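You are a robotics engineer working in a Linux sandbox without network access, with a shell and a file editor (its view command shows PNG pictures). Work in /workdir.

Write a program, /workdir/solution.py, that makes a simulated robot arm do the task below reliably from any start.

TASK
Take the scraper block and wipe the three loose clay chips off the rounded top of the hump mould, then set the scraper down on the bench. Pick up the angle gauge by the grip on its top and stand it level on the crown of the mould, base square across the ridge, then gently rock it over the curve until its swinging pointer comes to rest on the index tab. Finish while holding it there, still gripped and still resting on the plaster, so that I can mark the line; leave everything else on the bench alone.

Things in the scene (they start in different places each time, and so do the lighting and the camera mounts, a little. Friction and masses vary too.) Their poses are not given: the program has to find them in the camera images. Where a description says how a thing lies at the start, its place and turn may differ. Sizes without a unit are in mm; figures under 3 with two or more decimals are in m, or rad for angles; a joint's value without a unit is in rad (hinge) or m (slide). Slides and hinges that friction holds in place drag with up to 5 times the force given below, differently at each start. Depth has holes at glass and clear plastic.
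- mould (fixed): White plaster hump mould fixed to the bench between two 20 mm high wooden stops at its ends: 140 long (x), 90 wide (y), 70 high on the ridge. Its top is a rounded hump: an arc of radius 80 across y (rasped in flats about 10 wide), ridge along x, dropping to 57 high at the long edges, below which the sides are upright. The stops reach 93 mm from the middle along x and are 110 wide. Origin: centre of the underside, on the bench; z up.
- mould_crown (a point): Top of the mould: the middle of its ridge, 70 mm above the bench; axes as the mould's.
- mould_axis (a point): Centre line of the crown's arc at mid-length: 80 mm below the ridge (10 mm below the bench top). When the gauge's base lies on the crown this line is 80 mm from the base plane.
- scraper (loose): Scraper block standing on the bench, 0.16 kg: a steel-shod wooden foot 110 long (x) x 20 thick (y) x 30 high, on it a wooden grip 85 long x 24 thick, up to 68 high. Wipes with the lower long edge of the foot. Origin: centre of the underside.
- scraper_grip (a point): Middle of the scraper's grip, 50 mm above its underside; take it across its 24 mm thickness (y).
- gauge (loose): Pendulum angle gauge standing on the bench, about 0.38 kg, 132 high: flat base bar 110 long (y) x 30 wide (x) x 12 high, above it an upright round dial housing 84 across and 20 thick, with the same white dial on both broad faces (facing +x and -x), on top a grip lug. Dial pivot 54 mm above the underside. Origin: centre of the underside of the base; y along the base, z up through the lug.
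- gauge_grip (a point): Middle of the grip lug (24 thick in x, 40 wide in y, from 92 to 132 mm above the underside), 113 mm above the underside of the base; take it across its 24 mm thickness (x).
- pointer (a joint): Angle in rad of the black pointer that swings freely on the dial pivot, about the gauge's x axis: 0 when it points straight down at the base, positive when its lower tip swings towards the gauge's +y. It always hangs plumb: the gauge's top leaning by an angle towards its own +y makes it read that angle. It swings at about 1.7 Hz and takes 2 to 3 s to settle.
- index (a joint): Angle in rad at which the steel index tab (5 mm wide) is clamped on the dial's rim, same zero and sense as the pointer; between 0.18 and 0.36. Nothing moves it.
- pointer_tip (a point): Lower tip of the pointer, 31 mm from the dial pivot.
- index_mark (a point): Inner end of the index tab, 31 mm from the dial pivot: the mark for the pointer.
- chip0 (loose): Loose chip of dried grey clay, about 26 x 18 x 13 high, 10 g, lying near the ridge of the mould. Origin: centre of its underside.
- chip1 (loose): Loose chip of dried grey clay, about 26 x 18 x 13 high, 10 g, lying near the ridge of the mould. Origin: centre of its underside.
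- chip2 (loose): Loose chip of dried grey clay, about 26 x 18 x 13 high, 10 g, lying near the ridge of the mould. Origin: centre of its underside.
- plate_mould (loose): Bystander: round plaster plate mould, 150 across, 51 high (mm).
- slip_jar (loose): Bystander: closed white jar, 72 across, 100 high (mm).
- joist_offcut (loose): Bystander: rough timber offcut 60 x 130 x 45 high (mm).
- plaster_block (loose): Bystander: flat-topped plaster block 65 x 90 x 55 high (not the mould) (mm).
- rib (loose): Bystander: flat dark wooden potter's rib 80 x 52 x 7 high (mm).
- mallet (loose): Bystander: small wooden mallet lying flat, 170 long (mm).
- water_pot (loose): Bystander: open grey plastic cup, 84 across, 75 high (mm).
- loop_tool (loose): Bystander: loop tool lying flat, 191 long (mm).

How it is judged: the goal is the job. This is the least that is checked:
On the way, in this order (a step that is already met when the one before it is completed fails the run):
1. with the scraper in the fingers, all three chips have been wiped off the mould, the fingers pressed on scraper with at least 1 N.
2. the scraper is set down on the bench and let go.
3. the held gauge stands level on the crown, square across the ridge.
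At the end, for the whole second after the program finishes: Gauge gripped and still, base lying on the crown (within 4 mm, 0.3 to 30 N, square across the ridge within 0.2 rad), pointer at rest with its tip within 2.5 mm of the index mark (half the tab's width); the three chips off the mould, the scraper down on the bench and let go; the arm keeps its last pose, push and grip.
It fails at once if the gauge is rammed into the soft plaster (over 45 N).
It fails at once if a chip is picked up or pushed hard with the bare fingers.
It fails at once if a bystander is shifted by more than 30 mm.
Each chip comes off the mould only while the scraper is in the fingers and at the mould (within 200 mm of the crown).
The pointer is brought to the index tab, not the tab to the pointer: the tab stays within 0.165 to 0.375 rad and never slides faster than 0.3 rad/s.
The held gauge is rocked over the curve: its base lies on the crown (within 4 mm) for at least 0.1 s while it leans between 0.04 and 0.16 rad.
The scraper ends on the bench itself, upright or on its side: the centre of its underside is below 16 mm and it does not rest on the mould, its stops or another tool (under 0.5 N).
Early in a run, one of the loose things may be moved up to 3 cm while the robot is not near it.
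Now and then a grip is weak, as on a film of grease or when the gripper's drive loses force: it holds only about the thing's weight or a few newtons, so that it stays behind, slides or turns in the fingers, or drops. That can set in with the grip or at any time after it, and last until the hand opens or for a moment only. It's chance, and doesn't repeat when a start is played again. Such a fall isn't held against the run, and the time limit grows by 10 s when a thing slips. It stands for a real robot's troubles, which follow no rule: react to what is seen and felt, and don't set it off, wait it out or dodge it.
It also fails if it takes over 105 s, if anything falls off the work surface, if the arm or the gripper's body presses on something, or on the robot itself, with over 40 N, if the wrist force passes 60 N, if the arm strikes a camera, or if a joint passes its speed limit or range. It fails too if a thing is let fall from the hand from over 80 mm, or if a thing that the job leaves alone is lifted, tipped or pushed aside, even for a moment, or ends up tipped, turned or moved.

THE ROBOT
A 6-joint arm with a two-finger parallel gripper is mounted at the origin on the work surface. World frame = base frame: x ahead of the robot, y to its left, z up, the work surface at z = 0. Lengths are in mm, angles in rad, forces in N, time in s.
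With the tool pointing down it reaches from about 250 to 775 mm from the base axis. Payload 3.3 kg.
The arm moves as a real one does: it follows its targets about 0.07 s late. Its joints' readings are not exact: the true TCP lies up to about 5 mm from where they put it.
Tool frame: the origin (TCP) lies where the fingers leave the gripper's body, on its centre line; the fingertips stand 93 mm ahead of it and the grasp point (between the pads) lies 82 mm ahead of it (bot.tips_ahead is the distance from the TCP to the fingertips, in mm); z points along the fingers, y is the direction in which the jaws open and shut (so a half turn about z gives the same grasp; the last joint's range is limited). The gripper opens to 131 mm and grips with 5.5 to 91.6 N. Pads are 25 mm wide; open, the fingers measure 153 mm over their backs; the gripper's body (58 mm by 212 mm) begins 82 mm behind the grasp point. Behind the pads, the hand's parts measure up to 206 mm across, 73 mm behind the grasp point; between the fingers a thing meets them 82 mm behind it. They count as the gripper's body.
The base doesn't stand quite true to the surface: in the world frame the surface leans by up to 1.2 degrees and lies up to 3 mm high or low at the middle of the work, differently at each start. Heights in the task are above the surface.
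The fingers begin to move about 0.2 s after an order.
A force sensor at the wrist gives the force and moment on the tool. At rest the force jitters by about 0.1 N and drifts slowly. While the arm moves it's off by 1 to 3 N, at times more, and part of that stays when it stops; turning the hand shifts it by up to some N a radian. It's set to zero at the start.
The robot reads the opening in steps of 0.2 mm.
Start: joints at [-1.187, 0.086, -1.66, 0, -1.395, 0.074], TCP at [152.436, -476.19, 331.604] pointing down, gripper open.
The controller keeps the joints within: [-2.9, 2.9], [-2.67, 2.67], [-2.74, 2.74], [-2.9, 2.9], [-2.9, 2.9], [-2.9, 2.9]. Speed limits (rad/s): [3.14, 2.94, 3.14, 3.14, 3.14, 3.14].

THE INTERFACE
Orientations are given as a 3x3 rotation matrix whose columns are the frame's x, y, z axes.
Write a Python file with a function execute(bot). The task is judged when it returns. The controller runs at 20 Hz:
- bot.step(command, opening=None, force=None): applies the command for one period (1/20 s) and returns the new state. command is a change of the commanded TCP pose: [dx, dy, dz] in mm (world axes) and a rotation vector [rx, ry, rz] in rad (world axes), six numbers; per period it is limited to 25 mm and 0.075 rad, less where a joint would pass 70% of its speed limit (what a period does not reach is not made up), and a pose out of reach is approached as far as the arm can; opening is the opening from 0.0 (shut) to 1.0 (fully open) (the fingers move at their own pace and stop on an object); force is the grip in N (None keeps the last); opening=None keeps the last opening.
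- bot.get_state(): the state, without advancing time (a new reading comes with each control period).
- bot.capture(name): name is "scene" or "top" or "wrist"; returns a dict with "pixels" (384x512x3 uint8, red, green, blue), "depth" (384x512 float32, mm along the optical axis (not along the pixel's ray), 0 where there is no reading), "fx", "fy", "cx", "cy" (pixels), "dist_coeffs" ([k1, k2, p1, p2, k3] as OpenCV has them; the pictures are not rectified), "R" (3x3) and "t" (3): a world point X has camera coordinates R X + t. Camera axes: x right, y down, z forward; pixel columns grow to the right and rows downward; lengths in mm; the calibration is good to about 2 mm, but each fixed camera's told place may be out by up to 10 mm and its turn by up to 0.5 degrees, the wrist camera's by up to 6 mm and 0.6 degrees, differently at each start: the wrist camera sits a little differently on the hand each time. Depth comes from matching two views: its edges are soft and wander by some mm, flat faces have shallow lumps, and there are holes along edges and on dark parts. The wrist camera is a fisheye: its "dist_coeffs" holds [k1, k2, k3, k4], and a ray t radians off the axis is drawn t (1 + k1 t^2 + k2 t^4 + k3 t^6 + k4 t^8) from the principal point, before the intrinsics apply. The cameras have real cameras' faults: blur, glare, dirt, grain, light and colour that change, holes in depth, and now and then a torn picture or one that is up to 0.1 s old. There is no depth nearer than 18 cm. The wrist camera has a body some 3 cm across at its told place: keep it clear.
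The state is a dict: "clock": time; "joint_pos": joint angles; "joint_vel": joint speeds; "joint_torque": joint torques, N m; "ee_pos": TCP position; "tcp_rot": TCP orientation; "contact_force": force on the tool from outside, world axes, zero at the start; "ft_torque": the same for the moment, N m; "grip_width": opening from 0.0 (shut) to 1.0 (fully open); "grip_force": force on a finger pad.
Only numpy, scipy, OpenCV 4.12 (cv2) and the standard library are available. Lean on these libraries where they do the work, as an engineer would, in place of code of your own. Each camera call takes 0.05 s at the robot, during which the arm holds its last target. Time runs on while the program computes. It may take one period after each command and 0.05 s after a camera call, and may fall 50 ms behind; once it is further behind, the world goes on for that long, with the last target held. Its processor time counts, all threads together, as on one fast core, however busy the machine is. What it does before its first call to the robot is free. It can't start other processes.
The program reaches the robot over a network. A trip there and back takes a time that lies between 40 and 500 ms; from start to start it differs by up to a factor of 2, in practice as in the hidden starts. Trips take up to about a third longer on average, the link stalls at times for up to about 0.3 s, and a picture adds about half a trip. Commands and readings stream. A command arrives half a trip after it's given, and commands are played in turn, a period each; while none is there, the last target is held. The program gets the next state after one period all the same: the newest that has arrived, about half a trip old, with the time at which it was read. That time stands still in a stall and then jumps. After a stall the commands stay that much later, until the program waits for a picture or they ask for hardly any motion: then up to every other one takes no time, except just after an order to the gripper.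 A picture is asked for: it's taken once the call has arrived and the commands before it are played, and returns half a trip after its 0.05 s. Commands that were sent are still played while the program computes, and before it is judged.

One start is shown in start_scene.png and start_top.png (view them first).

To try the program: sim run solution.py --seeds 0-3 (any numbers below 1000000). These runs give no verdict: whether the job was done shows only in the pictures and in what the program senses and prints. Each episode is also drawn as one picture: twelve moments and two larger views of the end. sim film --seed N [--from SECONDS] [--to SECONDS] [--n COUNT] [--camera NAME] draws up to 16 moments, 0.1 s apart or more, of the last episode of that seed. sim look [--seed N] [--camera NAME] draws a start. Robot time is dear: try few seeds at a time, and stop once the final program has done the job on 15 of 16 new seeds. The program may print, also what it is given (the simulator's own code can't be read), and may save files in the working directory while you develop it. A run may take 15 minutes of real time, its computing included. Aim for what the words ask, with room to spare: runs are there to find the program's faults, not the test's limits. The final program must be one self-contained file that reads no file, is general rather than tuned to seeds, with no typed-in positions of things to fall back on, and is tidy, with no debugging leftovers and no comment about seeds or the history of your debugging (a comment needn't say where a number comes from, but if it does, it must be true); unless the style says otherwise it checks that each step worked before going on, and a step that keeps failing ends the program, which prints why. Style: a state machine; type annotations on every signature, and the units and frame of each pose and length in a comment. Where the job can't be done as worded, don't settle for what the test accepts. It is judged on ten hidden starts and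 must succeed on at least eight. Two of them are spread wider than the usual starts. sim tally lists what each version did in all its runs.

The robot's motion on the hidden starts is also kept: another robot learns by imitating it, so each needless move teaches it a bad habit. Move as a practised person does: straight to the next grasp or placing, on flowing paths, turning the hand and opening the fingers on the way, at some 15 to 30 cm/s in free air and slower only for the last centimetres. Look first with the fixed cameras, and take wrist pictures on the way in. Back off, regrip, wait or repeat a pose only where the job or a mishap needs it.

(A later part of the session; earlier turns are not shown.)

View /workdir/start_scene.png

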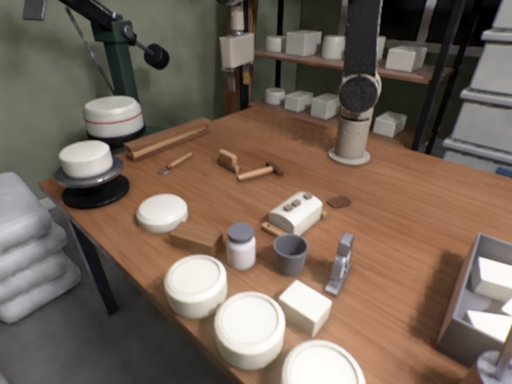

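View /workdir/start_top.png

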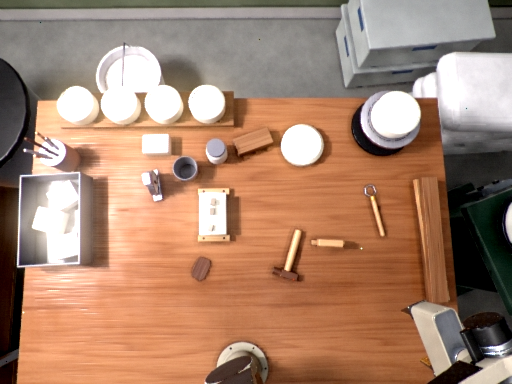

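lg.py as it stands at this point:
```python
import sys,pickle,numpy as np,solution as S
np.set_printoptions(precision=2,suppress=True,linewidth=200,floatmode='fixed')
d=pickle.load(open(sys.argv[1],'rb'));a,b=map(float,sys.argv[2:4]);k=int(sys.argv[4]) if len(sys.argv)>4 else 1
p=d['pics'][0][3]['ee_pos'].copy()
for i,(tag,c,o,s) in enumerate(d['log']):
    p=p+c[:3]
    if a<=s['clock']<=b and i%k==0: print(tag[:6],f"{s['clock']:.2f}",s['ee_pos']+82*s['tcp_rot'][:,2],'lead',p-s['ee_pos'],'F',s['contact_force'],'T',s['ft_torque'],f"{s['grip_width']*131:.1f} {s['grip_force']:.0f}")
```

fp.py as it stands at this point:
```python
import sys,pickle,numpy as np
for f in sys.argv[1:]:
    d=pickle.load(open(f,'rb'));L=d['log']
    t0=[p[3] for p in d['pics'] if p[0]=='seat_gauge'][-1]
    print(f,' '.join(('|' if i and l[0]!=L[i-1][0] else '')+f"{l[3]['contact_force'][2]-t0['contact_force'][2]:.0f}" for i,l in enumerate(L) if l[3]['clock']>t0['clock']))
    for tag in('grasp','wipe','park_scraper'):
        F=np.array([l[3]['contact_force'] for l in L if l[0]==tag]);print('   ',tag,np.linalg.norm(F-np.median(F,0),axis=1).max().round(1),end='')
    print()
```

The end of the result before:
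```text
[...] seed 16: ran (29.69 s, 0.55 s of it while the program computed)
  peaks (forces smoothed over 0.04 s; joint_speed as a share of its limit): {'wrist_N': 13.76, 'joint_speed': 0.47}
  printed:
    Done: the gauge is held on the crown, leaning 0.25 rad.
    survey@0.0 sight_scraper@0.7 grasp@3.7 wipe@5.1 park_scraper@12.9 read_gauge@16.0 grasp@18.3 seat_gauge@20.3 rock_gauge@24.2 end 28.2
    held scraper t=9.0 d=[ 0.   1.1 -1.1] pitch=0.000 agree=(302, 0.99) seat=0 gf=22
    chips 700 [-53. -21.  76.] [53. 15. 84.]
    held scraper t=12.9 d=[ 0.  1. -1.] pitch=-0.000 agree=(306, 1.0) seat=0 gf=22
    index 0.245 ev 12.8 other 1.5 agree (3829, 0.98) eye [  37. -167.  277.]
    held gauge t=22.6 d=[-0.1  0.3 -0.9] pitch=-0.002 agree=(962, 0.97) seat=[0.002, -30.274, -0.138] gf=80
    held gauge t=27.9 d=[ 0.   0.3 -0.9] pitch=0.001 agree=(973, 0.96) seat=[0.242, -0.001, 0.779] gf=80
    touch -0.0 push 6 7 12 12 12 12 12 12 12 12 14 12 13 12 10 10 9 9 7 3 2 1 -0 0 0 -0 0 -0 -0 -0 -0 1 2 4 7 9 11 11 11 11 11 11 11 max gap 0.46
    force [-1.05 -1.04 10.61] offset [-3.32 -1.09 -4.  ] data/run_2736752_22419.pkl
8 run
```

```bash
cd /workdir; python3 lg.py data/run_2735974_21848.pkl 20.8 23.4; python3 lg.py data/run_2734200_20414.pkl 6.8 7.9;python3 lg.py data/run_2733600_20415.pkl 10.9 15 3; python3 fp.py data/run_273* | grep grasp
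```

```text
seat_g 20.84 [570.05  59.59 274.19] lead [ 27.31 -25.43  -5.35] F [ 1.26 -0.01 -3.52] T [-0.02  0.01  0.03] 23.6 80
seat_g 20.89 [576.84  53.77 274.17] lead [ 25.47 -23.89  -7.73] F [ 1.43 -0.02 -3.26] T [-0.01 -0.00  0.04] 23.6 80
seat_g 20.94 [583.65  48.03 274.15] lead [ 22.60 -21.57 -11.06] F [ 2.16  0.15 -3.10] T [-0.02 -0.00  0.04] 23.6 80
seat_g 20.99 [590.41  42.34 273.79] lead [ 18.71 -18.37 -14.76] F [ 2.32 -0.14 -3.36] T [-0.05 -0.04  0.03] 23.6 80
seat_g 21.04 [596.83  37.12 272.71] lead [ 14.29 -14.85 -18.37] F [ 2.78 -1.17 -3.17] T [-0.09 -0.10  0.04] 23.6 80
seat_g 21.09 [601.86  32.54 270.52] lead [ 10.35 -11.34 -21.62] F [ 3.59 -1.31 -3.21] T [-0.09 -0.21  0.04] 23.6 80
seat_g 21.14 [604.89  28.82 267.18] lead [  7.42  -8.06 -24.67] F [ 2.06 -0.94 -3.15] T [-0.10 -0.05  0.06] 23.6 80
seat_g 21.19 [607.13  26.10 262.97] lead [  4.89  -5.35 -28.31] F [ 2.46 -0.40 -3.19] T [-0.09 -0.05  0.05] 23.6 80
seat_g 21.24 [609.69  24.38 258.80] lead [  2.34  -3.61 -31.79] F [ 2.23 -0.01 -3.56] T [-0.10 -0.03  0.04] 23.6 80
seat_g 21.29 [612.30  23.40 254.67] lead [ -0.03  -2.61 -33.61] F [ 3.56  0.23 -2.55] T [-0.06 -0.13  0.06] 23.6 80
seat_g 21.34 [613.74  22.90 248.77] lead [ -1.32  -2.08 -31.95] F [ 2.95 -0.42 -1.85] T [-0.05 -0.14  0.05] 23.6 80
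seat_g 21.39 [613.75  22.61 240.83] lead [ -1.36  -1.79 -26.35] F [ 1.97 -1.13 -1.68] T [-0.03 -0.10  0.05] 23.6 80
seat_g 21.43 [612.89  22.44 233.43] lead [ -0.70  -1.63 -20.05] F [ 1.27 -1.27 -4.16] T [-0.01 -0.05  0.05] 23.6 80
seat_g 21.49 [611.42  22.11 224.10] lead [  0.42  -1.34 -10.71] F [ 1.27 -0.95 -5.51] T [-0.02  0.03  0.05] 23.6 80
seat_g 21.54 [610.58  21.81 218.22] lead [ 1.02 -1.06 -4.83] F [ 0.88 -0.53 -5.52] T [-0.02  0.04  0.05] 23.6 80
seat_g 21.59 [610.41  21.52 214.86] lead [ 1.10 -0.78 -1.46] F [ 1.19 -0.26 -5.78] T [-0.01  0.01  0.05] 23.6 80
seat_g 21.97 [611.07  20.58 213.48] lead [ 0.57  0.06 -1.07] F [ 1.50 -0.25 -3.69] T [-0.01 -0.00  0.05] 23.6 80
seat_g 22.01 [611.09  20.56 213.50] lead [ 0.68 -0.17 -3.34] F [ 1.61 -0.19 -3.44] T [-0.02 -0.01  0.05] 23.6 80
seat_g 22.07 [611.08  20.54 213.50] lead [ 0.89 -0.61 -7.34] F [ 1.63 -0.14 -3.54] T [-0.01 -0.02  0.05] 23.6 80
seat_g 22.11 [611.17  20.55 213.48] lead [  1.08  -1.19 -12.49] F [ 1.69 -0.44 -3.47] T [-0.01  0.01  0.05] 23.6 80
seat_g 22.17 [611.91  20.54 213.29] lead [  0.72  -1.66 -17.53] F [ 1.87 -0.33 -3.35] T [-0.02  0.05  0.06] 23.6 80
seat_g 22.22 [613.21  20.47 212.41] lead [ -0.24  -1.82 -21.00] F [ 2.44 -0.31 -1.87] T [-0.00 -0.03  0.05] 23.6 80
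seat_g 22.27 [614.39  20.20 209.63] lead [ -1.22  -1.58 -20.99] F [ 2.35  0.25 -1.71] T [ 0.01 -0.09  0.03] 23.6 80
seat_g 22.32 [614.70  19.55 204.60] lead [ -1.55  -0.99 -17.88] F [ 2.95 -0.58 -2.13] T [-0.01 -0.09  0.05] 23.6 80
seat_g 22.36 [614.26  18.94 199.41] lead [ -1.28  -0.44 -13.62] F [ 2.56 -0.47 -3.32] T [-0.04 -0.06  0.05] 23.6 80
seat_g 22.42 [613.11  18.35 192.39] lead [-0.47  0.08 -6.60] F [ 1.22 -0.19 -4.69] T [-0.04 -0.01  0.05] 23.6 80
seat_g 22.47 [612.19  18.16 188.04] lead [ 0.21  0.25 -2.24] F [ 1.14 -0.59 -5.24] T [-0.03  0.03  0.04] 23.6 80
seat_g 22.52 [612.27  17.71 187.70] lead [ 0.15  0.59 -2.00] F [-4.67  2.19 39.28] T [1.04 1.53 0.04] 23.6 80
seat_g 22.57 [612.35  17.67 187.72] lead [ 0.09  0.62 -1.87] F [-4.83  2.98 39.23] T [1.20 1.83 0.04] 23.6 80
seat_g 22.62 [612.36  17.69 187.72] lead [ 0.09  0.60 -1.72] F [-5.06  3.05 39.26] T [1.20 1.86 0.04] 23.6 80
seat_g 22.67 [612.36  17.67 187.72] lead [ 0.09  0.61 -1.57] F [-4.98  3.08 39.30] T [1.19 1.85 0.04] 23.6 80
seat_g 22.71 [612.34  17.68 187.71] lead [ 0.10  0.60 -1.41] F [-4.90  3.06 39.26] T [1.20 1.85 0.04] 23.6 80
seat_g 22.76 [612.34  17.69 187.72] lead [ 0.11  0.60 -1.27] F [-4.91  3.10 39.21] T [1.20 1.85 0.04] 23.6 80
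seat_g 22.82 [612.36  17.68 187.72] lead [ 0.09  0.60 -1.12] F [-4.86  3.17 39.36] T [1.20 1.85 0.03] 23.6 80
seat_g 22.87 [612.36  17.66 187.71] lead [ 0.09  0.62 -0.96] F [-4.87  3.20 39.32] T [1.20 1.86 0.04] 23.6 80
seat_g 22.92 [612.38  17.69 187.73] lead [ 0.08  0.60 -0.83] F [-4.69  3.02 36.50] T [1.15 1.79 0.05] 23.6 80
seat_g 22.97 [612.38  17.69 187.73] lead [ 0.09  0.59 -0.68] F [-4.75  2.99 35.94] T [1.14 1.80 0.05] 23.6 80
seat_g 23.02 [612.40  17.70 187.74] lead [ 0.07  0.59 -0.54] F [-4.85  3.07 35.98] T [1.15 1.80 0.05] 23.6 80
seat_g 23.07 [612.38  17.67 187.73] lead [ 0.08  0.62 -0.38] F [-4.62  3.06 35.92] T [1.16 1.80 0.04] 23.6 80
seat_g 23.07 [612.38  17.67 187.73] lead [ 0.08  0.62 -0.23] F [-4.62  3.06 35.92] T [1.16 1.80 0.04] 23.6 80
seat_g 23.07 [612.38  17.67 187.73] lead [ 0.08  0.62 -0.23] F [-4.62  3.06 35.92] T [1.16 1.80 0.04] 23.6 80
seat_g 23.07 [612.38  17.67 187.73] lead [ 0.08  0.62 -0.23] F [-4.62  3.06 35.92] T [1.16 1.80 0.04] 23.6 80
seat_g 23.27 [612.46  17.69 187.75] lead [ 0.02  0.60 -0.25] F [-3.54  2.48 31.31] T [0.99 1.42 0.05] 23.6 80
seat_g 23.32 [612.45  17.69 187.74] lead [ 0.03  0.59 -0.09] F [-3.64  2.47 31.26] T [0.99 1.42 0.04] 23.6 80
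seat_g 23.37 [612.45  17.68 187.75] lead [0.03 0.61 0.05] F [-3.59  2.61 31.45] T [0.99 1.42 0.05] 23.6 80
grasp 6.83 [573.51 259.13  55.33] lead [0.43 0.40 0.89] F [-0.17 -0.66 -0.25] T [ 0.00 -0.02  0.01] 52.1 0
grasp 6.88 [573.51 259.12  55.34] lead [0.43 0.41 0.88] F [ 0.00 -0.71 -0.06] T [ 0.00 -0.02  0.01] 49.3 0
grasp 6.92 [573.50 259.15  55.34] lead [0.43 0.38 0.88] F [ 0.03 -0.57  0.00] T [ 0.01 -0.02  0.01] 41.0 0
grasp 6.97 [573.52 259.13  55.34] lead [0.42 0.40 0.88] F [-0.11 -0.70  0.02] T [ 0.00 -0.02  0.01] 30.4 0
grasp 7.03 [573.52 259.14  55.35] lead [0.42 0.40 0.87] F [ 0.48 -0.86  1.43] T [-0.01 -0.02  0.01] 23.8 22
wipe 7.08 [573.51 259.15  55.35] lead [0.44 0.39 1.98] F [ 0.16 -0.50  1.60] T [-0.01 -0.05  0.01] 23.8 22
wipe 7.12 [573.53 259.15  55.37] lead [0.45 0.36 4.25] F [ 0.15 -0.64  1.56] T [ 0.01 -0.04  0.02] 23.8 22
wipe 7.17 [573.52 259.16  55.37] lead [0.51 0.31 8.43] F [ 0.10 -0.61  1.60] T [ 0.01 -0.04  0.02] 23.8 22
wipe 7.22 [573.50 259.15  55.34] lead [ 0.60  0.27 14.32] F [ 0.40 -0.94 -0.86] T [-0.02 -0.07  0.02] 23.8 12
wipe 7.28 [573.67 259.22  55.92] lead [ 0.60  0.14 21.31] F [ 0.25 -1.39 -0.97] T [-0.08 -0.07  0.01] 24.0 5
wipe 7.33 [573.24 259.03  57.93] lead [ 1.09  0.22 28.53] F [ 0.48 -0.10 -1.44] T [ 0.04 -0.04  0.01] 24.0 5
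wipe 7.38 [572.32 258.58  62.35] lead [ 1.94  0.47 35.04] F [-0.70 -0.14 -2.30] T [0.06 0.03 0.01] 24.0 4
wipe 7.42 [572.22 258.42  69.40] lead [ 2.14  0.48 40.58] F [-0.30 -0.66 -2.06] T [0.02 0.01 0.02] 24.0 4
wipe 7.47 [572.85 258.54  78.70] lead [ 1.78  0.28 44.97] F [ 0.26  0.00 -1.93] T [ 0.02 -0.00  0.03] 23.8 4
wipe 7.53 [573.54 258.75  89.57] lead [ 1.36 -0.18 47.07] F [-0.31 -0.21  0.01] T [ 0.02 -0.05 -0.00] 14.8 0
let_go 7.58 [574.00 258.84 101.73] lead [ 0.98 -0.22 34.91] F [-0.68 -0.82 -0.95] T [ 0.01 -0.04  0.00] 5.2 0
let_go 7.62 [574.27 258.78 115.05] lead [ 0.73 -0.14 21.58] F [ 0.21 -0.44  0.24] T [ 0.00 -0.01  0.01] 1.9 0
let_go 7.67 [574.74 258.79 128.88] lead [ 0.36 -0.09  7.75] F [ 0.70 -1.80  1.89] T [-0.02  0.06  0.02] 0.7 0
let_go 7.72 [576.59 259.55 139.12] lead [-1.02 -0.60 -2.48] F [-0.02 -1.34  5.24] T [-0.00 -0.02  0.02] 0.5 0
let_go 7.78 [577.97 260.21 142.34] lead [-2.05 -1.09 -5.70] F [ 1.43 -0.29  2.98] T [ 0.06 -0.10  0.01] 0.5 0
let_go 7.83 [577.92 260.20 142.19] lead [-2.02 -1.08 -5.56] F [ 0.57 -0.41  1.04] T [ 0.03 -0.06  0.02] 0.5 0
let_go 7.88 [577.71 260.11 141.91] lead [-1.87 -1.02 -5.28] F [ 0.15 -0.71  0.41] T [ 0.02 -0.03  0.01] 3.1 0
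wipe 11.21 [519.18 124.94 159.96] lead [ 6.76 -0.29 -4.77] F [-1.02 -0.36 -1.39] T [-0.01  0.02 -0.03] 23.8 22
wipe 11.36 [519.60 124.71 156.47] lead [20.57 -1.61 -8.40] F [-3.03 -0.31 -1.19] T [-0.01  0.18 -0.02] 23.8 22
wipe 11.51 [533.57 123.91 149.88] lead [ 20.15  -3.44 -10.53] F [-1.03 -0.22 -0.53] T [ 0.01  0.00 -0.03] 23.8 22
wipe 11.66 [549.54 121.73 141.87] lead [  7.70  -6.67 -12.07] F [-0.41 -0.83 -1.23] T [ 0.00 -0.01 -0.02] 23.8 22
wipe 11.81 [558.57 117.11 132.15] lead [-1.96 -9.94 -6.59] F [-0.69 -0.54 -1.83] T [-0.01 -0.03 -0.04] 23.8 22
wipe 11.96 [558.46 110.50 126.06] lead [ -2.60 -13.67  -0.50] F [-1.17 -0.48 -2.00] T [ 0.02 -0.00 -0.03] 23.8 22
wipe 12.11 [555.83 100.23 124.01] lead [ -1.15 -13.82   2.14] F [-1.75 -0.58 -1.74] T [-0.01  0.02 -0.03] 23.8 22
wipe 12.26 [555.53  89.64 126.01] lead [ -1.43 -13.51   0.78] F [-1.28 -0.55 -1.27] T [-0.01  0.00 -0.02] 23.8 22
wipe 12.41 [554.66  79.26 127.25] lead [ -1.34 -13.14  -0.35] F [-1.99  0.64 -1.13] T [ 0.06  0.06 -0.03] 23.8 22
wipe 12.56 [554.04  70.60 127.43] lead [ -1.34 -12.38  -0.82] F [-1.25  0.04 -1.45] T [-0.03  0.02 -0.03] 23.8 22
wipe 12.71 [553.34  63.60 127.52] lead [ -1.23 -12.16  -1.52] F [-2.13 -0.07 -1.44] T [-0.11  0.02 -0.03] 23.8 22
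wipe 12.86 [552.79  56.66 127.20] lead [ -1.24 -12.01  -2.14] F [-1.84  0.30 -1.64] T [-0.14  0.03 -0.03] 23.8 22
wipe 13.01 [552.18  49.80 126.52] lead [ -1.21 -11.89  -2.71] F [-1.77 -0.41 -1.79] T [-0.22  0.05 -0.03] 23.8 22
wipe 13.16 [551.61  43.04 125.50] lead [ -1.19 -11.77  -3.27] F [-0.84  0.61 -1.68] T [-0.28  0.05 -0.02] 23.8 22
wipe 13.31 [551.82  36.27 125.09] lead [ -1.70 -11.55  -4.73] F [-1.20 -0.92 -2.09] T [-0.34  0.05 -0.01] 23.8 22
wipe 13.46 [553.02  29.48 125.52] lead [ -2.88 -11.26  -7.36] F [-1.29 -0.11 -1.60] T [-0.38  0.08 -0.01] 23.8 22
wipe 13.61 [552.84  22.78 124.03] lead [ -3.14 -11.48  -8.43] F [-1.54  0.60 -2.05] T [-0.45  0.13 -0.00] 23.8 22
wipe 13.76 [551.21  15.39 120.66] lead [-2.00 -7.45 -3.66] F [-1.23 -0.06 -0.35] T [-0.49  0.11 -0.02] 23.8 22
wipe 13.91 [549.04   8.21 116.44] lead [-0.60 -0.58 13.42] F [-0.91 -0.91 -2.29] T [-0.59  0.03 -0.02] 23.8 22
wipe 14.06 [545.08   8.13 120.88] lead [-4.66  5.52 22.87] F [-1.60  0.73 -2.47] T [-0.46  0.11  0.01] 23.8 22
wipe 14.21 [545.32   5.06 136.53] lead [-18.69  17.53  19.47] F [-0.19 -0.90 -0.39] T [-0.53 -0.02 -0.05] 23.8 22
wipe 14.36 [534.45   6.09 151.45] lead [-18.37  16.40  10.14] F [-0.95 -1.48 -0.68] T [-0.31 -0.00 -0.01] 23.8 22
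wipe 14.51 [520.06   9.55 161.35] lead [-8.08  7.01  1.62] F [-2.02  0.67 -0.72] T [-0.04  0.10 -0.03] 23.8 22
wipe 14.66 [513.92  11.28 165.08] lead [-2.30  1.28 -2.23] F [-1.35 -0.38 -0.91] T [ 0.01  0.05 -0.02] 23.8 22
    grasp 3.0    wipe 2.9    park_scraper 10.8
    grasp 3.1    wipe 2.6    park_scraper 12.0
    grasp 4.6    wipe 2.7    park_scraper 10.6
    grasp 3.1    wipe 3.2    park_scraper 16.9
    grasp 3.2    wipe 2.6    park_scraper 15.0
    grasp 3.0    wipe 2.9    park_scraper 13.2
    grasp 2.5    wipe 2.5    park_scraper 15.4
    grasp 2.8    wipe 3.6    park_scraper 15.1
```

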